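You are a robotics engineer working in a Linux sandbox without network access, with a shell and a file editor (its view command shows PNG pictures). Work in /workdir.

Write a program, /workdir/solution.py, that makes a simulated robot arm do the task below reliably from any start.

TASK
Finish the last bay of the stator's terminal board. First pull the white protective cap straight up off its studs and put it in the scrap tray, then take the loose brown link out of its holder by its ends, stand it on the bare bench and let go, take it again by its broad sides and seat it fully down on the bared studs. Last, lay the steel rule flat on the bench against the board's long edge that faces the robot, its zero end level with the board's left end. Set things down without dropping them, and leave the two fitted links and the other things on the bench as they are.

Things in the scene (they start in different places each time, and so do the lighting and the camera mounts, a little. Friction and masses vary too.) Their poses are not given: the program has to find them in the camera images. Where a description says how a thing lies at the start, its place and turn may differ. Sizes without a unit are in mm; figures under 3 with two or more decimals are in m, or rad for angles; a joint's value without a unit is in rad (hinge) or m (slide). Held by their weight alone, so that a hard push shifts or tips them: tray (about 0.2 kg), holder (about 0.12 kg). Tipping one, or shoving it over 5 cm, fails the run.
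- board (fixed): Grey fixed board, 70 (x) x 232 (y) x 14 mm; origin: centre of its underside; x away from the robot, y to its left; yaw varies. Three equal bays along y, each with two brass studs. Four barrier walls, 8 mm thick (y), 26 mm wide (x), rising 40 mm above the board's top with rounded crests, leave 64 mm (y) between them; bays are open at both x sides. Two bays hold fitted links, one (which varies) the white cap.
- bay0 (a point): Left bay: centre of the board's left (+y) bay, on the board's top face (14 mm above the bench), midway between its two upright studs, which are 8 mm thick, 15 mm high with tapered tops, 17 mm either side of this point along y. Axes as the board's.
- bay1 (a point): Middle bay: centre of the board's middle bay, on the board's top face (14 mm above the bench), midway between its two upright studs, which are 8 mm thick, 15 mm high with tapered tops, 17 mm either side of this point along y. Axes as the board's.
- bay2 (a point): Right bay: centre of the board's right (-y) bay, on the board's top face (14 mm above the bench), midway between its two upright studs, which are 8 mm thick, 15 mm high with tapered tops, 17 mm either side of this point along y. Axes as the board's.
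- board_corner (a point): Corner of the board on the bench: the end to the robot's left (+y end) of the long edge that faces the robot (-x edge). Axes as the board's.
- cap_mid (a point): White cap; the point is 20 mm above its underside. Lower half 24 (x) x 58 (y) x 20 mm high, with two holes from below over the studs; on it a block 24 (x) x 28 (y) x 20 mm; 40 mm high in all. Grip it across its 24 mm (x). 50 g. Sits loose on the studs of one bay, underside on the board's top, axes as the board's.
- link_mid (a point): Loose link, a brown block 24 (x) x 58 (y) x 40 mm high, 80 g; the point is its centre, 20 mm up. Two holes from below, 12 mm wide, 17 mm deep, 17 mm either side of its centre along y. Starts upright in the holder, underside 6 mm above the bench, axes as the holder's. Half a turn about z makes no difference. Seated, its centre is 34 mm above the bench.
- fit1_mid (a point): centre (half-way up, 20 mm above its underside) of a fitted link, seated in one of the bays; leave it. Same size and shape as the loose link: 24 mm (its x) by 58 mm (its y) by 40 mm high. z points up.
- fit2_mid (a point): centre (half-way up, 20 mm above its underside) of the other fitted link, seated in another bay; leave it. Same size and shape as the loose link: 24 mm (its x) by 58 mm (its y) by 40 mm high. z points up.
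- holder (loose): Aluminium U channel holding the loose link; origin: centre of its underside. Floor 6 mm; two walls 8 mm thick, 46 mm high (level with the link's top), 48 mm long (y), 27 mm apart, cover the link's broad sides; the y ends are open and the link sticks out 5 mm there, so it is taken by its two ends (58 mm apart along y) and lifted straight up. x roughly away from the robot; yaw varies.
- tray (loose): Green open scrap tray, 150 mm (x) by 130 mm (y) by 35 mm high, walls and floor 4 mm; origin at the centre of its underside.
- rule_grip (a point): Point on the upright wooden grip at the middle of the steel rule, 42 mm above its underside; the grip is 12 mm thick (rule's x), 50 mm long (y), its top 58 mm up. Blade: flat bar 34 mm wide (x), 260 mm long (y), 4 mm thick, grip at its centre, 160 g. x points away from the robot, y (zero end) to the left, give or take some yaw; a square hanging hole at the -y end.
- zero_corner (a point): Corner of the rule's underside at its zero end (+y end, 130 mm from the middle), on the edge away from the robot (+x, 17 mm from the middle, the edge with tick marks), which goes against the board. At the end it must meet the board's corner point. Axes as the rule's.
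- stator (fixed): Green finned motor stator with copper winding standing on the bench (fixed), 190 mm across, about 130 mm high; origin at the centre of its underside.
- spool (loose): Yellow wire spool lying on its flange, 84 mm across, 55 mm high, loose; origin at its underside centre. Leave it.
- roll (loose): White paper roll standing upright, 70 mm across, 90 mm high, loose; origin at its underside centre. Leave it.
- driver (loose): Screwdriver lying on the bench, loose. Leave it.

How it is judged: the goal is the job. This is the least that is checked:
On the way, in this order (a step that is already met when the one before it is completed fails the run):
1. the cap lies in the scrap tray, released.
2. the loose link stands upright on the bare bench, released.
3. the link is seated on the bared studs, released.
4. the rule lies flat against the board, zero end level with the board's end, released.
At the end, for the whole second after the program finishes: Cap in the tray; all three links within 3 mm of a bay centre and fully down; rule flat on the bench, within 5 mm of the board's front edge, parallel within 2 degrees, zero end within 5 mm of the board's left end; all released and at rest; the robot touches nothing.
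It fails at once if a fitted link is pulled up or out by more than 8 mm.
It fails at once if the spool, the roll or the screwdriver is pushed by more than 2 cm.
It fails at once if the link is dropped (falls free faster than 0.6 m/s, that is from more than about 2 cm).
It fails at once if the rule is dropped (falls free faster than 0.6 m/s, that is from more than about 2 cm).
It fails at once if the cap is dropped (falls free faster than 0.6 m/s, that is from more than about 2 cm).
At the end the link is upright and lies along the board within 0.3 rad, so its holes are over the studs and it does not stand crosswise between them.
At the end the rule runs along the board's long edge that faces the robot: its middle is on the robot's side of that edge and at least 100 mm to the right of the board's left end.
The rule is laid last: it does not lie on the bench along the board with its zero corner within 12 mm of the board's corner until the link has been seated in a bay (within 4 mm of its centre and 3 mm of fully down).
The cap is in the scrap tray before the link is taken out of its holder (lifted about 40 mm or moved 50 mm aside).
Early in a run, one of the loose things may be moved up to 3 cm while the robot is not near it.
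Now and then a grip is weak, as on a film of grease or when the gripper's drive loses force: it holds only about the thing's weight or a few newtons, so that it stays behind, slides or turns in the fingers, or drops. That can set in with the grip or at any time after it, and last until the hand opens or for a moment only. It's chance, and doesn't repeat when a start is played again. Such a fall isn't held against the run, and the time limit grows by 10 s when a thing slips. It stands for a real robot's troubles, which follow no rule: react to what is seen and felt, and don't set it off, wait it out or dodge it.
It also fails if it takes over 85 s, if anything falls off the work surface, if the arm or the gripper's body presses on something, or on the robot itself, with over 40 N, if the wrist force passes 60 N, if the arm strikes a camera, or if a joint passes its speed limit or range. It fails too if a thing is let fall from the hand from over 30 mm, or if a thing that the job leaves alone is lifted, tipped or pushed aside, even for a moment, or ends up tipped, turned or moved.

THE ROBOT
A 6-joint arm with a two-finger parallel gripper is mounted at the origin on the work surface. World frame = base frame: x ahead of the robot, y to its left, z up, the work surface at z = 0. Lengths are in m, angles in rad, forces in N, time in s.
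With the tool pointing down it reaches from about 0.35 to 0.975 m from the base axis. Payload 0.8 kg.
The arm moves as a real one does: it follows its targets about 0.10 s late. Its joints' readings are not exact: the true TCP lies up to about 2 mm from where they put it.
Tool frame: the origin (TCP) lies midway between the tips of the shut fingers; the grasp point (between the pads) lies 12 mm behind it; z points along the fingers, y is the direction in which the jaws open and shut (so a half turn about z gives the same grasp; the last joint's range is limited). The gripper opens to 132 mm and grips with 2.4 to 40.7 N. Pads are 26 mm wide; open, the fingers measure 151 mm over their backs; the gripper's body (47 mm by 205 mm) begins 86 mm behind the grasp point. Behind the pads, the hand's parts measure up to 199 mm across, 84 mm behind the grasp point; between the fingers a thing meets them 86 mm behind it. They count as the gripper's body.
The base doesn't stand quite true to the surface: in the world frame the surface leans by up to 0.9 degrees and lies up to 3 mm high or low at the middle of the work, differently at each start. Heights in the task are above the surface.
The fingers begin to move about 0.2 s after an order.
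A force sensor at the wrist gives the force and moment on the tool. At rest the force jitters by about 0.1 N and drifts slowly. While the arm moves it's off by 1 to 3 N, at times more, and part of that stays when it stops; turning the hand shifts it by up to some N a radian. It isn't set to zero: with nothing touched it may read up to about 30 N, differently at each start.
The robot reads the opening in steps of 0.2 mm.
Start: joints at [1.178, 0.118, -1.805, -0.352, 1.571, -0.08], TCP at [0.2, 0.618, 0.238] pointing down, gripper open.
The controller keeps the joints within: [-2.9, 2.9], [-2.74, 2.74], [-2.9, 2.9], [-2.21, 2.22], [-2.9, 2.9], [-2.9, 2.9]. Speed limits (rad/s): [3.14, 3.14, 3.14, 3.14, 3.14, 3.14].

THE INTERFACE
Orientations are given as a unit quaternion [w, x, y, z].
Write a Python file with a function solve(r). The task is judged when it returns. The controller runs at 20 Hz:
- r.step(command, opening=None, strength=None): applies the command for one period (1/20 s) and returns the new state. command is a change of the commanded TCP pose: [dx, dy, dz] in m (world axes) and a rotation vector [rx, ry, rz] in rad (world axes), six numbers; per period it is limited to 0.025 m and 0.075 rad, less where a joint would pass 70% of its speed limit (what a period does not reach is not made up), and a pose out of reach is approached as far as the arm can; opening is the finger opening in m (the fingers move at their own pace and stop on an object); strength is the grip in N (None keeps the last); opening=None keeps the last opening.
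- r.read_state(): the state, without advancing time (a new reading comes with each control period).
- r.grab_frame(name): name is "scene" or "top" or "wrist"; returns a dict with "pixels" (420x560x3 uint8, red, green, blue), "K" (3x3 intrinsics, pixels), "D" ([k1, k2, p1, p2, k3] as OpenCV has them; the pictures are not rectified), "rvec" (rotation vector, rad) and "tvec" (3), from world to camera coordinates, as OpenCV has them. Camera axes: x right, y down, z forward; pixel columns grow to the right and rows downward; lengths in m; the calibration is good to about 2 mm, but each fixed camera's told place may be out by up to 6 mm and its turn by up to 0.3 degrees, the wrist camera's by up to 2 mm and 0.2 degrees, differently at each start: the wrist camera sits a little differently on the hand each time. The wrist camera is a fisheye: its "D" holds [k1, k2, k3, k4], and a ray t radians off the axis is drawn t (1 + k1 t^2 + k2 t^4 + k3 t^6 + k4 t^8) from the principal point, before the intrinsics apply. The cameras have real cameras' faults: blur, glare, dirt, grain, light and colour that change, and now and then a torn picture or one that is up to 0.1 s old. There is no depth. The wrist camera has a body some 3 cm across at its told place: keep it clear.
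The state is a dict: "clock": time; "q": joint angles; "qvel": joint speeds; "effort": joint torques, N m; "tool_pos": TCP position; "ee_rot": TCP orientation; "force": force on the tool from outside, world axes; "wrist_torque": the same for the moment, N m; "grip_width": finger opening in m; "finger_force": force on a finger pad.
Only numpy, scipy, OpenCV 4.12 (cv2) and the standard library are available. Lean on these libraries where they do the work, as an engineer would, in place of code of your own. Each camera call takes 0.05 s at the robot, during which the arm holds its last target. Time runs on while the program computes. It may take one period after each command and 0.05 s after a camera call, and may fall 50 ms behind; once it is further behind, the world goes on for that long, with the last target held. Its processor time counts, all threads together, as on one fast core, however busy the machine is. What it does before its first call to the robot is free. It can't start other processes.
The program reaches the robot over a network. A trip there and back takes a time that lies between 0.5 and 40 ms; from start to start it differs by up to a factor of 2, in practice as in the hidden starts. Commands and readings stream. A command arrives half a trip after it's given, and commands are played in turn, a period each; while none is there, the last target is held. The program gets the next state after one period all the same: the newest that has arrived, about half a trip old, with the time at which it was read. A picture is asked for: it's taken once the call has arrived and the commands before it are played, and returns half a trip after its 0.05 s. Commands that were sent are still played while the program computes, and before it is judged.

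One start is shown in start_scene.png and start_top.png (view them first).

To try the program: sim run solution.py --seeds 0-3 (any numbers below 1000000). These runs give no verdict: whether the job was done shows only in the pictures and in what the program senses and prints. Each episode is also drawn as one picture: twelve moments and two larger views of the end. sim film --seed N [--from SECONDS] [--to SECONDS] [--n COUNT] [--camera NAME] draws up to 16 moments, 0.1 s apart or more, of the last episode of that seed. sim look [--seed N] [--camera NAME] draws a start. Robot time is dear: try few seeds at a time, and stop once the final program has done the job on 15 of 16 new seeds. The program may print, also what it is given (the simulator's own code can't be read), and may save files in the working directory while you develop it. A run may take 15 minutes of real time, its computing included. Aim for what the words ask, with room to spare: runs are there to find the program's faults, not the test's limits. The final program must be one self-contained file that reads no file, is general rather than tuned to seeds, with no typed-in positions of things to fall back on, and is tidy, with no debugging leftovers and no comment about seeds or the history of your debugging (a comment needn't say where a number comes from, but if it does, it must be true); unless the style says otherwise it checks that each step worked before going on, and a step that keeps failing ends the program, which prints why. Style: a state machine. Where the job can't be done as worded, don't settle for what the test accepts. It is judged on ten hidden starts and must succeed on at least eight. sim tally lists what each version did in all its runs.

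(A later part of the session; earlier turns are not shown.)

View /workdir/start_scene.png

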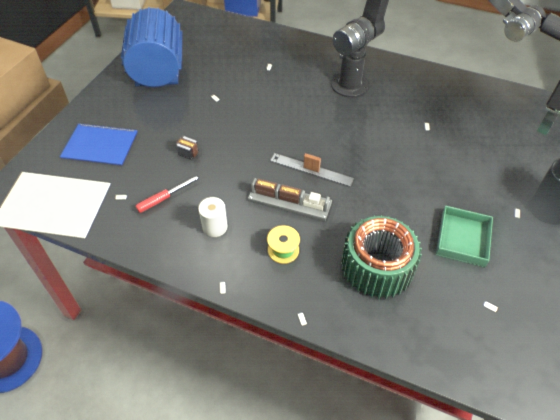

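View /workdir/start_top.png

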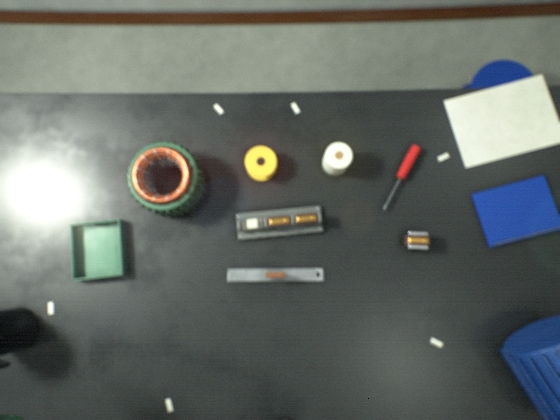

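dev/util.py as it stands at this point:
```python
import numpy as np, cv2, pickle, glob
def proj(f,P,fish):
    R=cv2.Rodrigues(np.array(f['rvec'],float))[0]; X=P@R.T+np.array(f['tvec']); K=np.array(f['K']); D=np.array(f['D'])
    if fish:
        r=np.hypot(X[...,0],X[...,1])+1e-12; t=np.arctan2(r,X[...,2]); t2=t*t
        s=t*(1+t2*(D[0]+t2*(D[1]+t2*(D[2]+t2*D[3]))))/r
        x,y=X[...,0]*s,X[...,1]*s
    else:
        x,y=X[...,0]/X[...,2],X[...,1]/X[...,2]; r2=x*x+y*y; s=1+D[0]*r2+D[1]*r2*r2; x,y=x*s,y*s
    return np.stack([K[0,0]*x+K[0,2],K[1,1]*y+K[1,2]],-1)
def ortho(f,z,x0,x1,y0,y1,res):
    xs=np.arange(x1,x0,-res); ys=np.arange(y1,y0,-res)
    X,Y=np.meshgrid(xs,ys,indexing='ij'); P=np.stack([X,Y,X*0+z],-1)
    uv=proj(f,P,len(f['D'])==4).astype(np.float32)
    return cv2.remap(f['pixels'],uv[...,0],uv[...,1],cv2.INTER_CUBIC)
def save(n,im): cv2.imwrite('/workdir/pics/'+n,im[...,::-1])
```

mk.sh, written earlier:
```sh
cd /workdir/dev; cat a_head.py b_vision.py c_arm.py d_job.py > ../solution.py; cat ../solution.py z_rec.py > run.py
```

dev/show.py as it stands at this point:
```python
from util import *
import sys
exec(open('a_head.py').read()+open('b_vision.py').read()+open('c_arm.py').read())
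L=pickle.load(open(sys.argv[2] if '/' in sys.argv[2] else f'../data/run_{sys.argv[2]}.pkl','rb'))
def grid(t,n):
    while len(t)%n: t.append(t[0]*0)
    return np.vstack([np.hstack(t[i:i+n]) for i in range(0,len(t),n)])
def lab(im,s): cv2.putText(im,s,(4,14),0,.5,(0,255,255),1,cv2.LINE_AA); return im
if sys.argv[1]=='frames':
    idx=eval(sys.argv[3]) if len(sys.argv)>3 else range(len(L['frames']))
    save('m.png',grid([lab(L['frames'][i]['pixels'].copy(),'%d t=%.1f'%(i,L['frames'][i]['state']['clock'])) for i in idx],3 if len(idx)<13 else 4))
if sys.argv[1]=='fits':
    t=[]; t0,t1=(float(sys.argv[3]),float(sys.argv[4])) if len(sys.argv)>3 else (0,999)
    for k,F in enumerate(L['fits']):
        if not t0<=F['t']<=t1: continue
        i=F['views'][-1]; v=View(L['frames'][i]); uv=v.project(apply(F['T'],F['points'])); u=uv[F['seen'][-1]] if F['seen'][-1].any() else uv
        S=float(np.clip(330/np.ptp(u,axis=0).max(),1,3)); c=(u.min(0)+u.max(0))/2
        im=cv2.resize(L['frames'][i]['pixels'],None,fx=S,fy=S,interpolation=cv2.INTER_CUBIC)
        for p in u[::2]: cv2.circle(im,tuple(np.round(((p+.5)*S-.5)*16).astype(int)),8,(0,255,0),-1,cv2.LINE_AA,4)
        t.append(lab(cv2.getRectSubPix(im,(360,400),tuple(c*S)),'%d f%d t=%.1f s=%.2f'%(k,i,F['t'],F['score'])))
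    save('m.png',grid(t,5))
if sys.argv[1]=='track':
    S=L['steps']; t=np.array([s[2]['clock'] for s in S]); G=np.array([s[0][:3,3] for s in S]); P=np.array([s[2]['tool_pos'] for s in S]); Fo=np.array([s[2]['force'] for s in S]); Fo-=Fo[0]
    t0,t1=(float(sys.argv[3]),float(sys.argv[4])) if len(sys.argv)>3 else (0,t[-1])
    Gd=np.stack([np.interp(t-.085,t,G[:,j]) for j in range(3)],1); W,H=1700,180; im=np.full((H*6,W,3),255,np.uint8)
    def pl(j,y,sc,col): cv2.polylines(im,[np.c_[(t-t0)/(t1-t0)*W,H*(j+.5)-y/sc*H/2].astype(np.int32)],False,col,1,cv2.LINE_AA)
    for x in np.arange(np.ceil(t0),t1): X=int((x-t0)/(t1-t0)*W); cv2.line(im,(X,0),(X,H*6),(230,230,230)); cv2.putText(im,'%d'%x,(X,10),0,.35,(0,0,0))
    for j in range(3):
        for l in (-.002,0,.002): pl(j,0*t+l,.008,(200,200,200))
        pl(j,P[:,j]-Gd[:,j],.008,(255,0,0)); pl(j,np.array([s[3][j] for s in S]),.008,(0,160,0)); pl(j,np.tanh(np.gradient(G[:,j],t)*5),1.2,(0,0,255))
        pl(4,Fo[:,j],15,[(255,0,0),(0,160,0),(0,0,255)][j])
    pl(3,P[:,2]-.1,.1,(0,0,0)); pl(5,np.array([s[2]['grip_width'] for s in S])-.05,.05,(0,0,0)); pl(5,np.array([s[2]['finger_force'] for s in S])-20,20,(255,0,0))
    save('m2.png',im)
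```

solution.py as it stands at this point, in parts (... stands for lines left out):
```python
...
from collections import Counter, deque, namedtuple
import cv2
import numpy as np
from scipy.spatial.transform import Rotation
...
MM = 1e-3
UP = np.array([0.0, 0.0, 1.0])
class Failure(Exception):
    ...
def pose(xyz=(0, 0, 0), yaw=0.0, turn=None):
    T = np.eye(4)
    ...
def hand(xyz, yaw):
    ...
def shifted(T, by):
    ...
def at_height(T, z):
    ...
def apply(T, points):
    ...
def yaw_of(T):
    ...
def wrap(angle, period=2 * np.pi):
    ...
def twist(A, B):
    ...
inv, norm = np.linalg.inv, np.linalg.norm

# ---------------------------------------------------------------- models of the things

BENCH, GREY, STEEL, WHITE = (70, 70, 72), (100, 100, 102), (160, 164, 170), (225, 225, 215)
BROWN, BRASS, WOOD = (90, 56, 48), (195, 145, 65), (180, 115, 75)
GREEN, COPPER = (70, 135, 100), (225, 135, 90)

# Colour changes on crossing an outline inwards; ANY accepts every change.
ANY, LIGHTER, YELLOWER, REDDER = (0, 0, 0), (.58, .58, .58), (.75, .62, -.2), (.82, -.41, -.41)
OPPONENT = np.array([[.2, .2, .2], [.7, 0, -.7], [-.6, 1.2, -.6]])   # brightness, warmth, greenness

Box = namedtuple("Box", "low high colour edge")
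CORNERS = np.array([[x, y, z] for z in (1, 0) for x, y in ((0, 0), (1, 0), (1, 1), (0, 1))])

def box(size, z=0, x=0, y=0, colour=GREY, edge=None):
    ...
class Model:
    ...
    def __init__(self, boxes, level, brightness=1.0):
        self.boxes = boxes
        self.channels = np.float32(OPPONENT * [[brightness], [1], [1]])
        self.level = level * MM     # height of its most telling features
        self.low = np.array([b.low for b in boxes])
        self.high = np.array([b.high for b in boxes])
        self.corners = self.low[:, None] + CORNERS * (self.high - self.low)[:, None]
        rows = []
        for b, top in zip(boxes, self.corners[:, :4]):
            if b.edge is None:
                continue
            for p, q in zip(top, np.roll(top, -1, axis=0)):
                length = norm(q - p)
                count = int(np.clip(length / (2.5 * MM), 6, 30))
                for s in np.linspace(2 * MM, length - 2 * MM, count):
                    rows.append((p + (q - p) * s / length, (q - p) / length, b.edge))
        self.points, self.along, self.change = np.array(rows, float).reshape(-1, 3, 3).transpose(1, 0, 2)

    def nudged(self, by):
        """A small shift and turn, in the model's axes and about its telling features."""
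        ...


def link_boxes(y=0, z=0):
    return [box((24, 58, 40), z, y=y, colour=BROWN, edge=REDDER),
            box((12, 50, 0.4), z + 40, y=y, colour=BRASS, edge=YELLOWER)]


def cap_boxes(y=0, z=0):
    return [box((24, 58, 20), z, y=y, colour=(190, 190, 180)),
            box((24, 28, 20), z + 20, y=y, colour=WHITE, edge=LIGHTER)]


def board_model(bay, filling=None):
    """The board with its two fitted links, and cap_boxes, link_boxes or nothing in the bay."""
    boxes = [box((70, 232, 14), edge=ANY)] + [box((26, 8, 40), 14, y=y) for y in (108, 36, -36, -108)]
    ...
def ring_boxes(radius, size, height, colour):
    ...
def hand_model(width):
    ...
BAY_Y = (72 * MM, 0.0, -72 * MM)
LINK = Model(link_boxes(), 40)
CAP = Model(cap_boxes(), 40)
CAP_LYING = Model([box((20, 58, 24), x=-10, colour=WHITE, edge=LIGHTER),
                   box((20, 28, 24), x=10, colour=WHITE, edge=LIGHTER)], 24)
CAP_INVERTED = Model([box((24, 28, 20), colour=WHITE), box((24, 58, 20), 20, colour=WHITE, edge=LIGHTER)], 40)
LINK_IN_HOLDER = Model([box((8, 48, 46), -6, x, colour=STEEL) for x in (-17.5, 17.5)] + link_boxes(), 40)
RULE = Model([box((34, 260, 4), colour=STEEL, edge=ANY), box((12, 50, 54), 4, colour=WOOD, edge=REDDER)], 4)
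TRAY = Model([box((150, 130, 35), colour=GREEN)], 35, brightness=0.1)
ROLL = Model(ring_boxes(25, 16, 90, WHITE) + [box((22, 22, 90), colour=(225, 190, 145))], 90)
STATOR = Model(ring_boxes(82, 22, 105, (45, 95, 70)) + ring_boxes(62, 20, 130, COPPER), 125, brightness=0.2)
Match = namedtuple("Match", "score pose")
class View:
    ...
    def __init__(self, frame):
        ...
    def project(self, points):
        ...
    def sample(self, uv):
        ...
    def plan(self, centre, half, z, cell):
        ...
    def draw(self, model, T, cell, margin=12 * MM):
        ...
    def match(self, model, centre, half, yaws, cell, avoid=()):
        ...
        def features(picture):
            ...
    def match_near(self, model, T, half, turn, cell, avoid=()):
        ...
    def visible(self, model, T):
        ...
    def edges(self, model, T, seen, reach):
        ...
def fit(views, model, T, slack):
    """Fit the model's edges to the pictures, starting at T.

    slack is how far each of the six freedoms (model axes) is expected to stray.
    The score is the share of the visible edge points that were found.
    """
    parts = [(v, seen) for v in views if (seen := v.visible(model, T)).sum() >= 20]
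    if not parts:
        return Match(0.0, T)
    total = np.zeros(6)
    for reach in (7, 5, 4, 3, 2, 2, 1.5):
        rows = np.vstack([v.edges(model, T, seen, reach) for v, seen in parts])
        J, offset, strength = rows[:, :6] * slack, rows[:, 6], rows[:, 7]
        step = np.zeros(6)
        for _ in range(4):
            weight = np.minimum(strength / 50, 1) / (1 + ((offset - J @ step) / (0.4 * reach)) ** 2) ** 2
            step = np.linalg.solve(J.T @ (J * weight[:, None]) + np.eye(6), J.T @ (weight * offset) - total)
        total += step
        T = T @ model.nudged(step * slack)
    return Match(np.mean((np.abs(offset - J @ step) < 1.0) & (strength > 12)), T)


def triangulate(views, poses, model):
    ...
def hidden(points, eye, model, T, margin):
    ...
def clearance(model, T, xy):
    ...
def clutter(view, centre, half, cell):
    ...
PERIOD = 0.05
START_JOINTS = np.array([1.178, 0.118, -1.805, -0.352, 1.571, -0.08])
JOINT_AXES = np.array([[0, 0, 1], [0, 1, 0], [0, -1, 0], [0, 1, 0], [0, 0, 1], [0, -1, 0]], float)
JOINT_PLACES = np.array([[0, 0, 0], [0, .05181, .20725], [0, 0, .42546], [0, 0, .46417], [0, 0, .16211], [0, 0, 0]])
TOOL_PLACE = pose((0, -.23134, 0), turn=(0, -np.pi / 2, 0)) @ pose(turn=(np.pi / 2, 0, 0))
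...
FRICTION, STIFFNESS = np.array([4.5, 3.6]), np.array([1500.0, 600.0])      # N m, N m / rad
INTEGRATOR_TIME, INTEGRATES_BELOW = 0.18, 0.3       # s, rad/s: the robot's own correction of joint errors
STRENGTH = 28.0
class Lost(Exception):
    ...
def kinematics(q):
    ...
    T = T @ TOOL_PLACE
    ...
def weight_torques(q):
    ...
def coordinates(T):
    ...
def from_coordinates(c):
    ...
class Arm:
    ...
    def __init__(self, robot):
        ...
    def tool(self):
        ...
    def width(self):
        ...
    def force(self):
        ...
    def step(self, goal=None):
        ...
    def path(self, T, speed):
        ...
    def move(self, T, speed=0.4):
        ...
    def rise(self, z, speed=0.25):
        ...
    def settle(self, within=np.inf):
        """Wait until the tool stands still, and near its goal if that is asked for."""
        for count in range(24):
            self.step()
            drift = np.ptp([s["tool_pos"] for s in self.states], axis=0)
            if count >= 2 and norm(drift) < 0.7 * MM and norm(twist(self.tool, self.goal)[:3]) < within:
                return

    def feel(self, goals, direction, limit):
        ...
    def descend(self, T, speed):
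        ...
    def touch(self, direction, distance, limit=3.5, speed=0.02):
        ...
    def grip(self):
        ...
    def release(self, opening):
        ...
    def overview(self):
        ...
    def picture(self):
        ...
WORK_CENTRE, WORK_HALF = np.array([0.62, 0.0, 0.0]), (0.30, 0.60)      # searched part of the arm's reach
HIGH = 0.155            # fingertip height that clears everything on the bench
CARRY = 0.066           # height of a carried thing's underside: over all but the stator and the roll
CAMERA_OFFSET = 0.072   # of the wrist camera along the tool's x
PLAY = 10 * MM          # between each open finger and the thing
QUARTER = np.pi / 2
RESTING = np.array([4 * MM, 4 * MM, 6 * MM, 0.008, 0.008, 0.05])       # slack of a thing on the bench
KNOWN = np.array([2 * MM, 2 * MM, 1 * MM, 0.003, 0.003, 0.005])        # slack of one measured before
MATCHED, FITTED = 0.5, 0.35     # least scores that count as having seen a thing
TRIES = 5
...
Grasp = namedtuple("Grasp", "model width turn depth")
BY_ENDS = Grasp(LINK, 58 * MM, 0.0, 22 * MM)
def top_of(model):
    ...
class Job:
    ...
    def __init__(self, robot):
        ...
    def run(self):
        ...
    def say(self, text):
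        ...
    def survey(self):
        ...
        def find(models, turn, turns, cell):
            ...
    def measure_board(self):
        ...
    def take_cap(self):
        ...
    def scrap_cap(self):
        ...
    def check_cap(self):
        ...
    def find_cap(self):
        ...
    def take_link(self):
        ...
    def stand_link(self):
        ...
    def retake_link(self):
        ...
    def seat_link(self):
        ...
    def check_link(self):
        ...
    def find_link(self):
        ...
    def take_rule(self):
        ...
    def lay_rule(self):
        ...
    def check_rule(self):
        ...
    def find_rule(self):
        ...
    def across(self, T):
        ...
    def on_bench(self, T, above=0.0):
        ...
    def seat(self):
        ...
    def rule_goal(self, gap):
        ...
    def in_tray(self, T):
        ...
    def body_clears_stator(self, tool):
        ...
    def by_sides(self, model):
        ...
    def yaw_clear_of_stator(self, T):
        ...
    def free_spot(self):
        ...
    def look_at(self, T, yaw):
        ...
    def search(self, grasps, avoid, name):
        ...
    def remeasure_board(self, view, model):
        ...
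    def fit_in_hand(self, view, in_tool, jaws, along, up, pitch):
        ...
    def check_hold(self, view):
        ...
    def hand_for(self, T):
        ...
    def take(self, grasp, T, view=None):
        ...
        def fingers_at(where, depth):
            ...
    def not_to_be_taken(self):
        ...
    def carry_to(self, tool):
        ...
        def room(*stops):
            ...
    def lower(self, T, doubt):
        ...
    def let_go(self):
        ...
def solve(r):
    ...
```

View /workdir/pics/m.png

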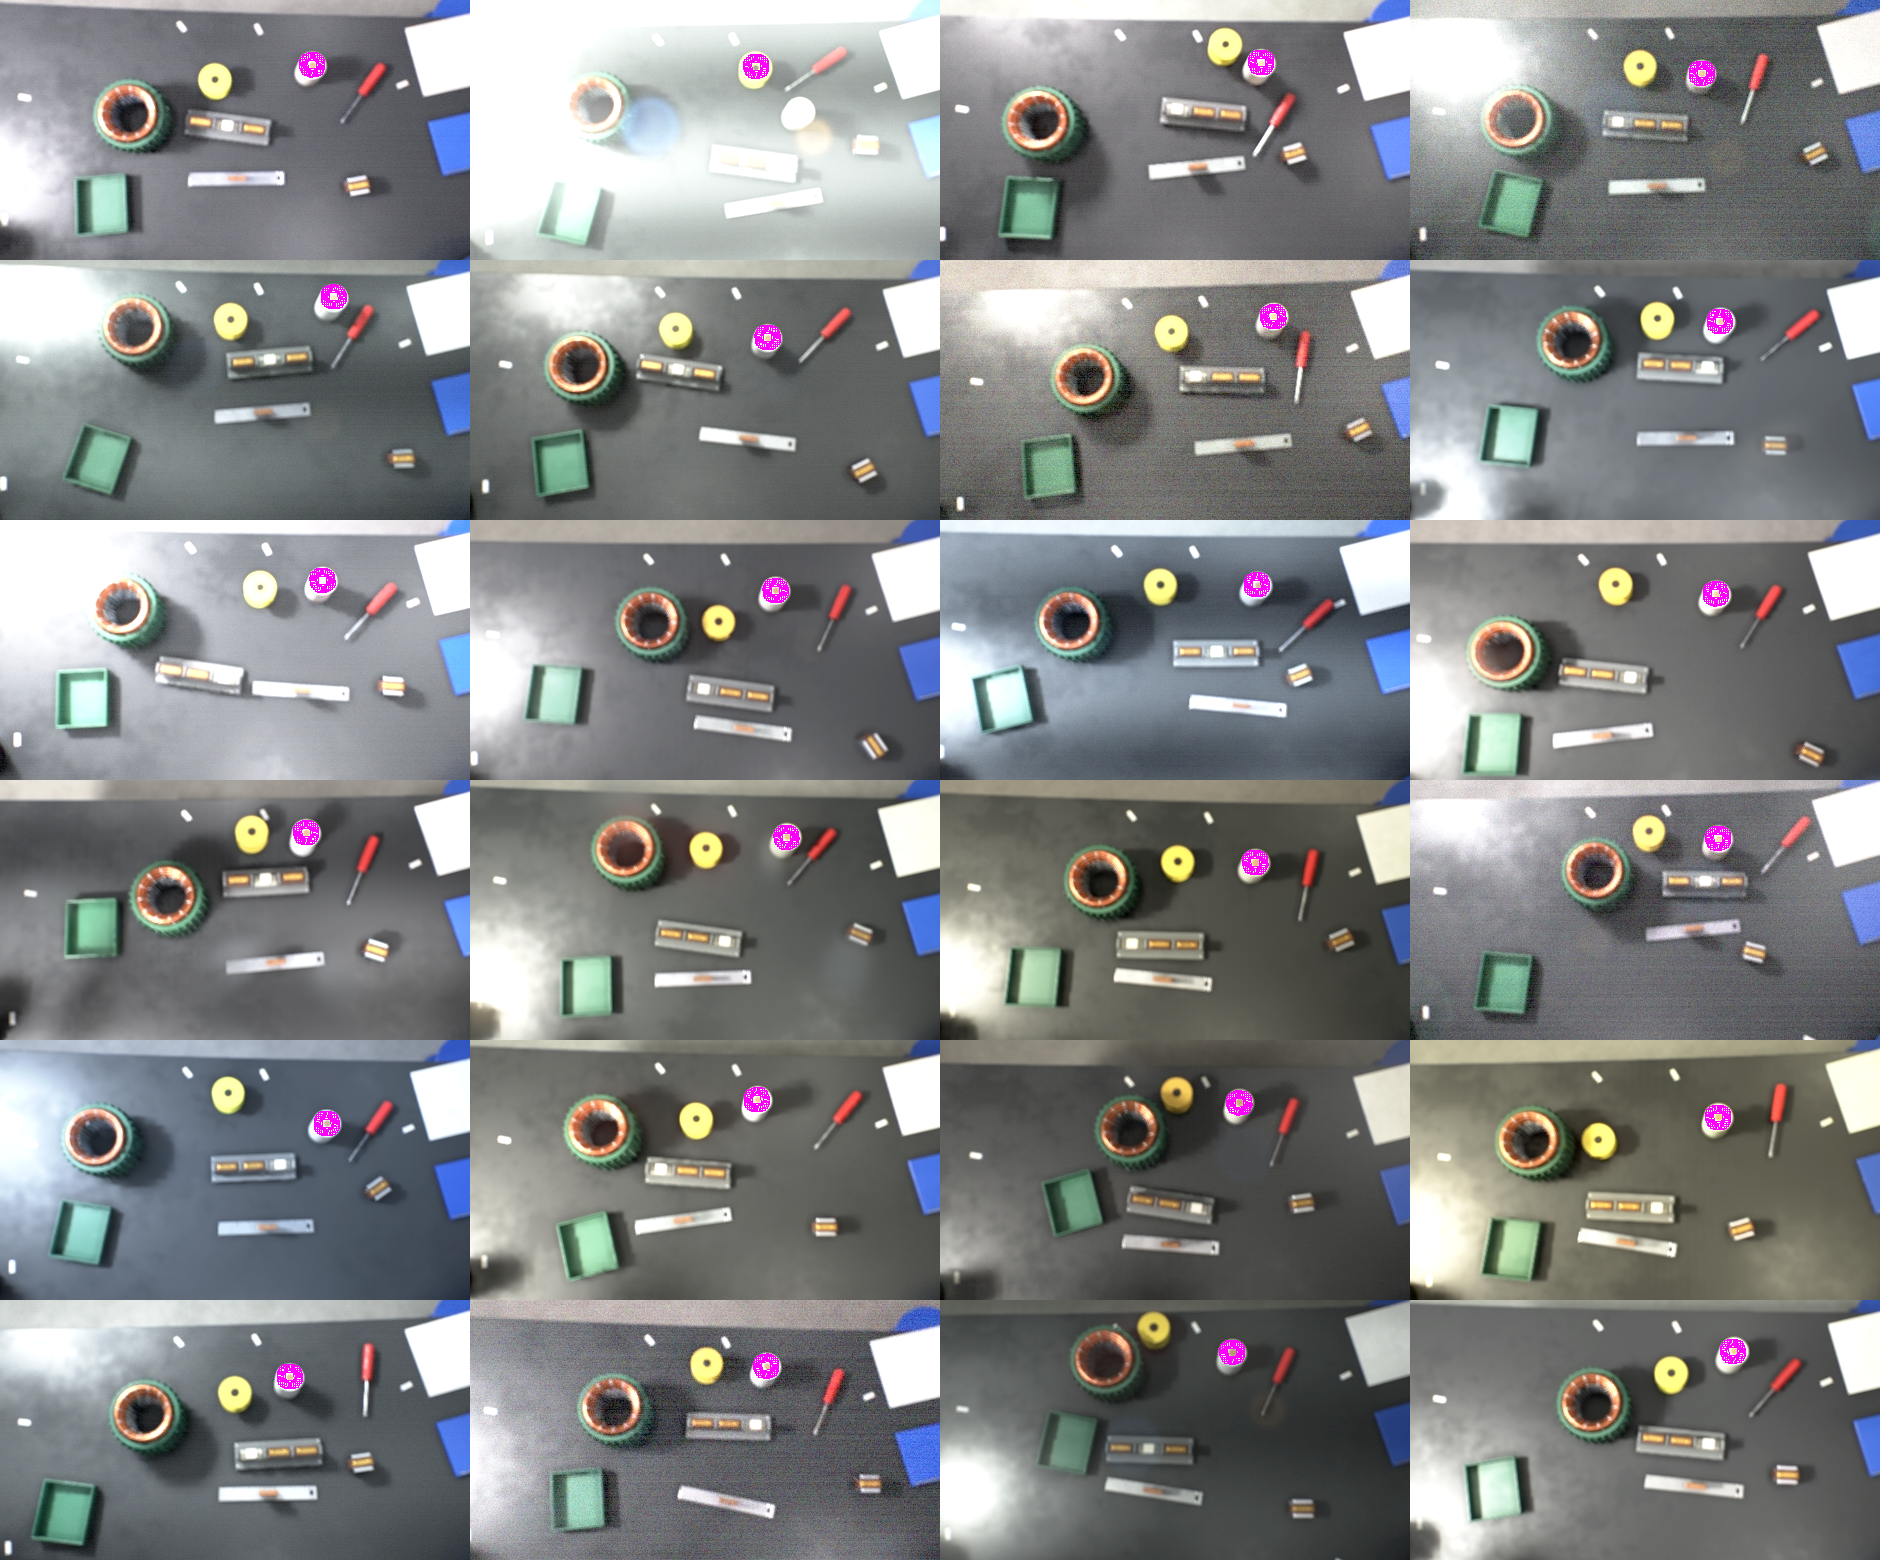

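```bash
cd /workdir/dev; python3 show.py track 223316963 26 51; cat > ex.py <<'E'
from util import *
exec(open('a_head.py').read()+open('b_vision.py').read()+open('c_arm.py').read())
np.set_printoptions(precision=1,suppress=True,linewidth=200,floatmode='fixed')
tiles=[]
for run,ts in (('223316963',(43.3,45.6)),('223317275',(21.6,24.1)),('223316351',(45.5,47.9)),('223316351',(21.9,24.4))):
    L=pickle.load(open(f'../data/run_{run}.pkl','rb'))
    for t in ts:
        F=[F for F in L['fits'] if abs(F['t']-t)<.2]; F=F[-1] if t==45.6 else F[0]; i=F['views'][-1]; v=View(L['frames'][i]); u=v.project(apply(F['T'],F['points']))[F['seen'][-1]]
        S=2 if t>40 else 3; c=(u.min(0)+u.max(0))/2; im=cv2.resize(L['frames'][i]['pixels'],None,fx=S,fy=S,interpolation=cv2.INTER_CUBIC)
        for p in u[::2]: cv2.circle(im,tuple(np.round(((p+.5)*S-.5)*16).astype(int)),8,(0,255,0),-1,cv2.LINE_AA,4)
        tiles.append(cv2.getRectSubPix(im,(440,600),tuple(c*S)))
save('m.png',np.vstack([np.hstack(tiles[:4]),np.hstack(tiles[4:])]))
L=pickle.load(open(f'../data/run_223319418.pkl','rb'))
for s in L['steps']:
    if 39.3<s[2]['clock']<41.3: print('%.2f'%s[2]['clock'],s[0][:3,3]*1e3,(s[2]['tool_pos']-s[0][:3,3])*1e3,s[2]['force']-L['steps'][0][2]['force'],'%.1f'%(s[2]['grip_width']*1e3))
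E
python3 ex.py
```

View /workdir/pics/m.png

View /workdir/pics/m2.png

```text
39.34 [638.3 103.2  51.8] [-0.1  0.0  0.1] [ 0.4 -0.1 -2.1] 23.8
39.39 [638.3 103.2  51.8] [0.1 0.0 0.4] [ 0.3 -0.0 -1.8] 23.8
39.44 [638.3 103.2  51.8] [0.1 0.0 0.3] [ 0.3 -0.4 -1.9] 23.8
39.49 [638.3 103.2  50.8] [-0.1 -0.0  1.1] [-0.0 -0.2 -1.8] 23.8
39.54 [638.3 103.2  49.8] [0.2 0.0 2.0] [ 0.5 -0.1 -1.5] 23.8
39.59 [638.3 103.2  48.8] [0.1 0.0 2.2] [ 0.4 -0.1 -2.0] 23.8
39.64 [638.3 103.2  47.8] [-0.3 -0.0  1.8] [ 0.5  0.1 -2.2] 23.8
39.69 [638.3 103.2  46.8] [-0.6  0.1  1.5] [ 0.0  0.1 -1.8] 23.8
39.74 [638.3 103.2  45.8] [-0.5  0.1  1.6] [-0.1 -0.2 -2.0] 23.8
39.79 [638.3 103.2  44.8] [-0.2  0.1  1.8] [ 0.1 -0.1 -1.6] 23.8
39.84 [638.3 103.2  43.8] [-0.0  0.0  2.0] [ 0.1 -0.3 -1.9] 23.8
39.89 [638.3 103.2  42.8] [-0.0  0.0  1.9] [ 0.3  0.2 -1.7] 23.8
39.94 [638.3 103.2  41.8] [-0.1  0.0  1.9] [ 0.5 -0.1 -1.6] 23.8
39.99 [638.3 103.2  40.8] [-0.1  0.0  1.8] [-0.0 -0.0 -1.8] 23.8
40.04 [638.3 103.2  39.8] [-0.1 -0.0  1.9] [ 0.3 -0.4 -1.7] 23.8
40.09 [638.3 103.2  38.8] [-0.0 -0.0  1.9] [ 0.5 -0.0 -1.9] 23.8
40.14 [638.3 103.2  37.8] [-0.0  0.0  1.9] [ 0.4 -0.1 -1.6] 23.8
40.19 [638.3 103.2  36.8] [-0.0 -0.0  1.9] [ 0.0  0.3 -1.8] 23.8
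40.24 [638.3 103.2  35.8] [-0.0 -0.0  1.9] [ 0.4  0.1 -1.8] 23.8
40.29 [638.3 103.2  34.8] [-0.0 -0.0  1.9] [ 0.3 -0.2 -1.2] 23.8
40.34 [638.3 103.2  33.8] [-0.0 -0.0  1.9] [ 0.6 -0.1 -1.4] 23.8
40.39 [638.3 103.2  32.8] [ 0.0 -0.0  1.9] [ 0.4  0.0 -2.0] 23.8
40.44 [638.3 103.2  31.8] [0.6 0.1 2.6] [ 0.3 -0.0 -0.8] 23.8
40.49 [638.3 103.2  30.8] [1.5 0.2 3.6] [-0.3 -0.2  1.0] 23.8
40.54 [638.3 103.2  29.8] [2.2 0.2 4.6] [-1.6 -0.5  4.6] 23.8
40.59 [638.3 103.2  28.8] [2.3 0.2 5.5] [-5.3 -0.9  8.6] 23.8
40.64 [638.3 103.2  34.3] [ 2.3  0.2 -0.0] [-7.1 -1.2 11.1] 23.8
40.69 [638.3 103.2  34.3] [2.3 0.2 0.0] [-5.0 -0.8  8.4] 23.8
40.74 [638.3 103.2  34.3] [2.3 0.2 0.0] [-3.1 -0.6  6.7] 23.8
40.79 [638.3 103.2  34.3] [2.3 0.2 0.0] [-2.5 -0.7  6.3] 23.8
40.84 [638.3 103.2  34.3] [2.3 0.2 0.0] [-2.2 -0.4  6.2] 23.8
40.89 [638.3 103.2  34.3] [ 0.8  0.2 -1.8] [ 2.1 -0.2 -0.3] 28.4
40.94 [638.3 103.2  34.3] [-2.3 -0.4 -4.4] [ 0.7 -0.3 -1.2] 36.4
40.99 [638.3 103.2  34.3] [-1.8 -0.6 -4.0] [ 0.8 -0.0 -1.6] 41.4
41.04 [638.3 103.2  34.4] [ 0.0 -0.2 -2.4] [ 1.1 -0.4 -0.5] 43.1
41.09 [638.3 103.2  35.1] [-0.7 -0.3 -3.4] [ 0.8 -0.1 -0.7] 43.7
41.14 [638.3 103.2  36.7] [-2.5 -0.3 -6.2] [ 0.1  0.1 -1.9] 43.9
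41.19 [638.3 103.2  39.5] [-2.5  0.1 -8.0] [ 0.2 -0.4 -1.9] 43.9
41.24 [638.3 103.2  43.5] [-1.8 -0.2 -9.1] [ 0.3 -1.0 -1.0] 43.9
41.29 [638.3 103.2  48.5] [ -2.0  -0.2 -10.7] [-0.3 -0.1 -1.0] 43.9
```

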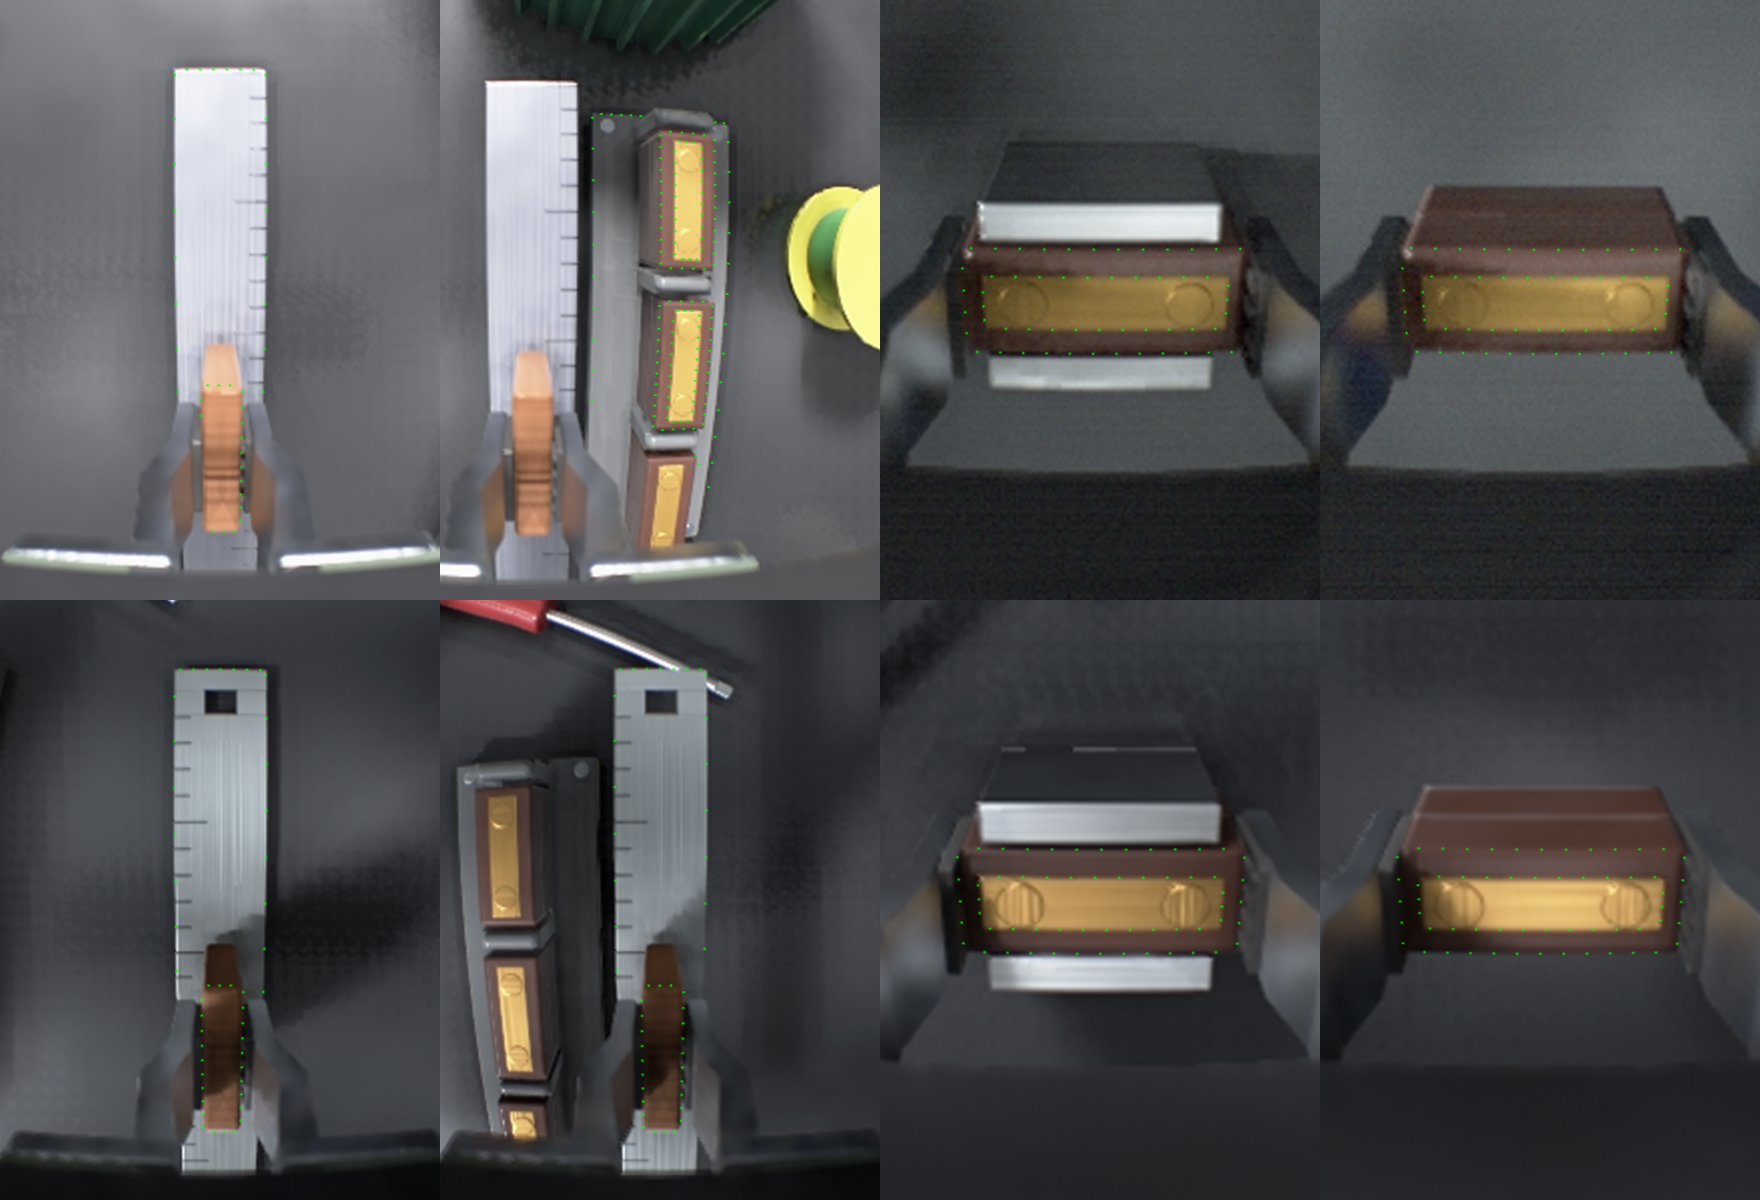

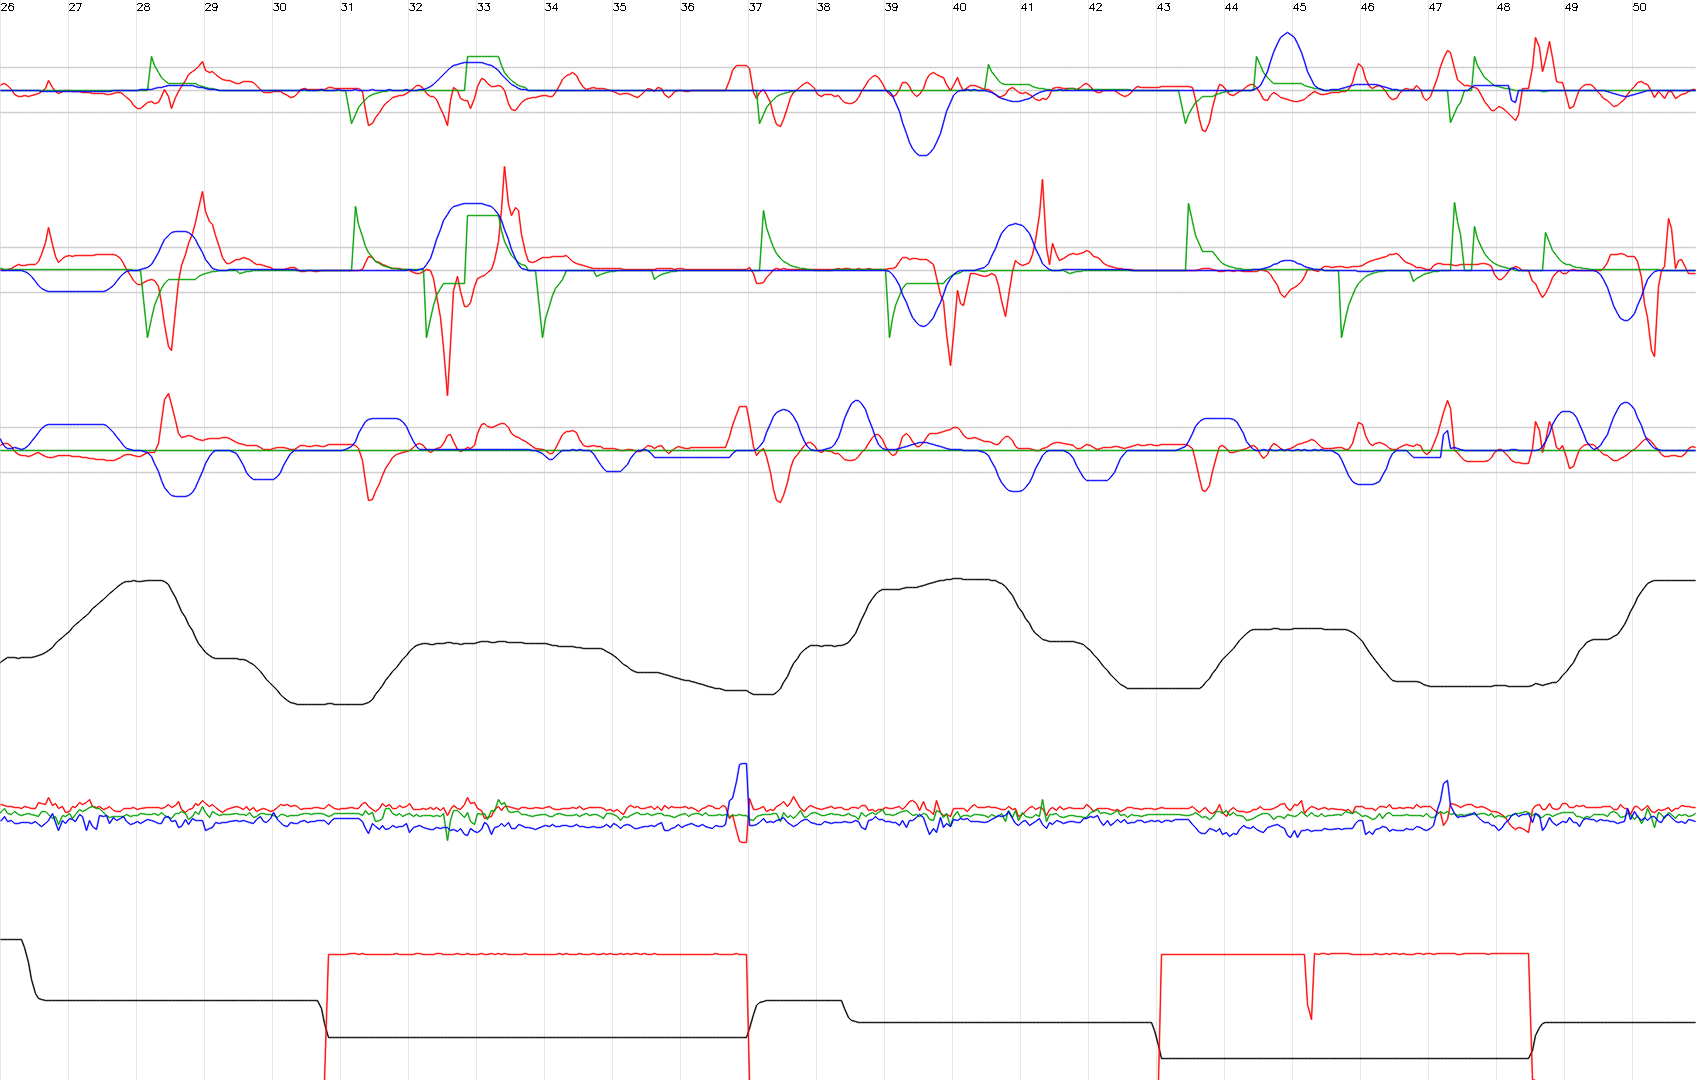

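```bash
cd /workdir/dev; python3 - <<'E'
s=open('b_vision.py').read()
s=s.replace('''    The score is the share of the visible edge points that were found.
''','''    The score is the share of the clear edges' visible points that were found, along
    whichever of the model's axes that is less.
''')
s=s.replace('''    return Match(np.mean((np.abs(offset - J @ step) < 1.0) & (strength > 12)), T)
''','''    found = (np.abs(offset - J @ step) < 1.1) & (strength > 15)
    groups = np.concatenate([model.groups[seen] for _, seen in parts])
    return Match(min((found[g].mean() for g in groups.T if g.sum() >= 5), default=0.0), T)
''')
s=s.replace('''.transpose(1, 0, 2)

''','''.transpose(1, 0, 2)
        self.groups = (np.abs(self.along[:, :2]) > 0.5) & np.any(self.change != REDDER, axis=1)[:, None]

''')
s=s.replace("ANY accepts every change.","ANY accepts every change, REDDER ones are faint.")
s=s.replace("box((24, 28, 20), z + 20, y=y, colour=WHITE","box((23, 27, 20), z + 20, y=y, colour=WHITE")
s=s.replace('''def cap_boxes(y=0, z=0):
''','''def cap_boxes(y=0, z=0):
    """The block's edges are rounded, so its top shows 1 mm smaller than it is."""
''')
open('b_vision.py','w').write(s)
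s=open('c_arm.py').read()
s=s.replace('''            if count >= 2 and norm(drift) < 0.7 * MM and norm(twist(self.tool, self.goal)[:3]) < within:
''','''            turning = np.ptp([s["q"][5] for s in self.states])
            near = norm(twist(self.tool, self.goal)[:3]) < within
            if count >= 2 and norm(drift) < 0.7 * MM and turning < 0.002 and near:
''')
open('c_arm.py','w').write(s)
E
sh mk.sh; cat > replay.py <<'E'
from util import *
import sys
exec(open('../solution.py').read())
np.set_printoptions(precision=2,suppress=True,linewidth=220,floatmode='fixed')
def tool(s): return pose(s["tool_pos"], turn=Rotation.from_quat(s["ee_rot"], scalar_first=True).as_rotvec())
MOUNT=pose(np.array([72.1,-2.03,-165.8])*MM,turn=np.array([-203.3,-202.85,1561.4])*MM)
def V(L,i):
    f=L['frames'][i]; v=View(f); v.tool=inv(MOUNT@v.from_world); v.covers=[(hand_model(f['state']['grip_width']),v.tool)]; return v
def M(F):
    bs=[Box(*b) for b in F['boxes']]
    return Model(bs,4 if bs[0].high[1]>.125 else 54 if bs[0].high[1]>.1 else 40)
E
cat > ex.py <<'E'
exec(open('replay.py').read())
L=pickle.load(open('../data/run_223316963.pkl','rb'))
for s in L['steps']:
    if 45.1<s[2]['clock']<45.9: print('%.2f'%s[2]['clock'],np.degrees(twist(s[0],tool(s[2]))[3:]),np.degrees(yaw_of(s[0])),s[2]['finger_force'])
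for f in L['frames'][-2:]: print(np.degrees(twist(tool(f['state']),inv(MOUNT@View(f).from_world))[3:]))
for run in ('223316963','223317275','223316351','223319418'):
    L=pickle.load(open(f'../data/run_{run}.pkl','rb')); sc=[]
    for F in L['fits']:
        if abs(F['slack'][2]-.005)<1e-9 or abs(F['slack'][2]-.004)<1e-9: continue
        vs=[V(L,i) for i in F['views']]; m=M(F); r=fit(vs,m,F['T0'],F['slack']); sc.append('%.0f:%.2f'%(F['t'],r.score))
        if abs(F['slack'][2]-.001)<1e-9 and F['slack'][1]<.001:
            tl=vs[0].tool; it=inv(tl)@F['T0']; o=[]
            for d in [(0,0,0),(1,0,0),(2,0,0),(4,0,0),(0,2,0),(0,4,0),(0,10,0),(0,0,2),(0,0,4),(0,0,8)]:
                P=pose((d[0]*MM,0,d[1]*MM-.012),turn=(0,np.radians(d[2]),0))@pose((0,0,.012))@it; r=fit(vs,m,tl@P,F['slack']); o.append('%s %.2f/%.1f'%(d,r.score,norm(twist(tl@P,r.pose)[:3])*1e3))
            print('   ',len(m.boxes),m.level,'  '.join(o).replace(', ',','))
    print(' '.join(sc))
E
python3 ex.py
```

```text
45.13 [-0.06  0.03  1.22] 84.55908916862484 27.9951149225235
45.18 [ 0.06 -0.01  0.97] 84.11279932976235 27.99592226743698
45.23 [ 0.21 -0.05  0.70] 83.81271874180746 16.870111227035522
45.28 [ 0.17 -0.09  0.47] 83.63387188302335 13.355665504932404
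45.33 [ 0.14 -0.09  0.27] 83.54429576062408 28.002633154392242
45.38 [ 0.09 -0.05  0.13] 83.51056660260186 27.999796271324158
45.43 [ 0.12 -0.02  0.05] 83.5035791315527 28.000178933143616
45.48 [ 0.13 -0.01  0.01] 83.5035791315527 28.000152111053467
45.53 [ 0.10 -0.01 -0.00] 83.5035791315527 27.999950051307678
45.58 [ 0.06 -0.02 -0.01] 83.5035791315527 28.000003695487976
45.68 [ 0.06 -0.02 -0.00] 83.50563800511979 28.00006002187729
45.73 [ 0.04 -0.02 -0.01] 83.51472631274282 28.000465035438538
45.78 [ 0.03  0.01 -0.03] 83.53581461491068 28.000007271766663
45.83 [ 0.02  0.00 -0.06] 83.57096178519046 28.00015389919281
45.88 [ 0.02 -0.08 -0.11] 83.618108950015 27.999590635299683
[0.03 0.00 0.01]
[ 0.00 -0.01  0.00]
    2 0.04 (0,0,0) 0.90/0.1  (1,0,0) 0.78/1.6  (2,0,0) 0.50/3.2  (4,0,0) 0.00/0.1  (0,2,0) 0.90/1.7  (0,4,0) 0.82/3.5  (0,10,0) 0.00/0.5  (0,0,2) 0.82/0.4  (0,0,4) 0.53/0.6  (0,0,8) 0.50/1.0
    2 0.04 (0,0,0) 0.50/0.5  (1,0,0) 0.00/0.1  (2,0,0) 0.00/0.5  (4,0,0) 0.65/0.2  (0,2,0) 0.50/0.6  (0,4,0) 0.00/0.1  (0,10,0) 0.00/0.2  (0,0,2) 0.08/0.3  (0,0,4) 0.00/0.3  (0,0,8) 0.08/0.6
    2 0.004 (0,0,0) 0.93/0.9  (1,0,0) 0.00/0.5  (2,0,0) 0.15/0.4  (4,0,0) 0.08/0.5  (0,2,0) 0.92/0.9  (0,4,0) 0.70/0.6  (0,10,0) 0.00/0.2  (0,0,2) 0.23/0.4  (0,0,4) 0.15/0.6  (0,0,8) 0.15/1.1
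4:0.86 4:0.85 5:0.72 5:0.75 7:0.45 17:0.88 19:0.88 19:0.88 21:0.83 23:0.90 28:0.83 29:0.75 29:0.38 31:0.70 34:0.50 34:0.70 38:0.40 40:0.90 42:0.82 43:0.31 46:0.93 46:0.64 51:0.67 51:0.80
    2 0.04 (0,0,0) 0.75/0.0  (1,0,0) 0.67/1.6  (2,0,0) 0.08/3.1  (4,0,0) 0.07/0.0  (0,2,0) 0.78/1.7  (0,4,0) 0.75/3.4  (0,10,0) 0.00/0.0  (0,0,2) 0.58/0.4  (0,0,4) 0.55/0.4  (0,0,8) 0.42/0.7
    2 0.04 (0,0,0) 0.67/0.3  (1,0,0) 0.82/1.0  (2,0,0) 0.00/0.3  (4,0,0) 0.83/0.3  (0,2,0) 0.50/0.4  (0,4,0) 0.50/0.8  (0,10,0) 0.08/0.2  (0,0,2) 0.25/0.2  (0,0,4) 0.42/0.8  (0,0,8) 0.58/1.2
    2 0.004 (0,0,0) 0.92/0.3  (1,0,0) 0.87/0.6  (2,0,0) 0.00/0.6  (4,0,0) 0.00/0.0  (0,2,0) 0.80/0.6  (0,4,0) 0.69/1.5  (0,10,0) 0.33/0.4  (0,0,2) 0.00/0.7  (0,0,4) 0.00/1.1  (0,0,8) 0.00/0.4
4:0.79 4:0.77 5:0.75 5:0.75 7:0.39 19:1.00 20:0.75 20:0.75 22:0.92 24:0.75 30:1.00 31:0.67 31:0.71 33:0.92 36:0.67 36:0.79 40:0.50 42:0.69 43:0.89 45:0.77 48:0.92 48:0.84 53:0.70 53:0.77
    2 0.04 (0,0,0) 0.50/0.1  (1,0,0) 0.25/1.7  (2,0,0) 0.45/2.8  (4,0,0) 0.23/1.9  (0,2,0) 0.53/1.8  (0,4,0) 0.17/2.7  (0,10,0) 0.00/0.1  (0,0,2) 0.58/0.2  (0,0,4) 0.50/0.5  (0,0,8) 0.75/1.2
    2 0.04 (0,0,0) 0.97/0.1  (1,0,0) 0.50/0.9  (2,0,0) 0.00/0.1  (4,0,0) 0.25/0.1  (0,2,0) 0.75/1.4  (0,4,0) 0.00/0.3  (0,10,0) 0.00/0.4  (0,0,2) 0.50/0.3  (0,0,4) 0.50/0.7  (0,0,8) 0.00/0.1
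    2 0.004 (0,0,0) 0.67/0.3  (1,0,0) 0.62/0.4  (2,0,0) 0.15/0.2  (4,0,0) 0.31/0.2  (0,2,0) 0.69/1.0  (0,4,0) 0.08/0.2  (0,10,0) 0.00/0.1  (0,0,2) 0.15/0.3  (0,0,4) 0.38/0.3  (0,0,8) 0.23/0.1
4:0.79 4:0.84 5:0.50 5:0.50 7:0.64 19:0.93 20:0.92 20:0.93 22:0.67 24:0.50 29:0.83 30:0.88 30:0.88 32:0.92 35:0.97 35:0.86 40:0.83 43:0.88 44:0.90 46:0.83 48:0.67 48:0.79 53:0.74 53:0.88
    2 0.04 (0,0,0) 0.75/0.1  (1,0,0) 0.50/1.5  (2,0,0) 0.53/2.9  (4,0,0) 0.00/0.3  (0,2,0) 0.67/1.9  (0,4,0) 0.47/3.3  (0,10,0) 0.00/0.2  (0,0,2) 0.92/0.3  (0,0,4) 0.93/0.7  (0,0,8) 0.50/0.8
    2 0.04 (0,0,0) 0.88/0.2  (1,0,0) 0.50/0.8  (2,0,0) 0.00/0.2  (4,0,0) 0.00/0.1  (0,2,0) 0.67/1.3  (0,4,0) 0.00/0.4  (0,10,0) 0.33/0.2  (0,0,2) 0.67/0.4  (0,0,4) 0.50/0.9  (0,0,8) 0.00/0.8
    2 0.004 (0,0,0) 0.71/0.1  (1,0,0) 0.08/0.5  (2,0,0) 0.00/0.7  (4,0,0) 0.00/0.3  (0,2,0) 0.31/0.1  (0,4,0) 0.87/1.7  (0,10,0) 0.00/0.2  (0,0,2) 0.00/0.9  (0,0,4) 0.00/1.0  (0,0,8) 0.00/0.4
5:0.90 5:0.86 6:0.69 6:0.69 8:0.55 19:0.67 20:0.54 20:0.75 22:0.97 25:0.75 30:0.75 32:0.75 32:0.75 33:0.75 38:0.88 38:0.83 42:1.00 44:0.92 46:0.87 48:1.00 50:0.71 50:0.86 55:0.71 55:0.85
```

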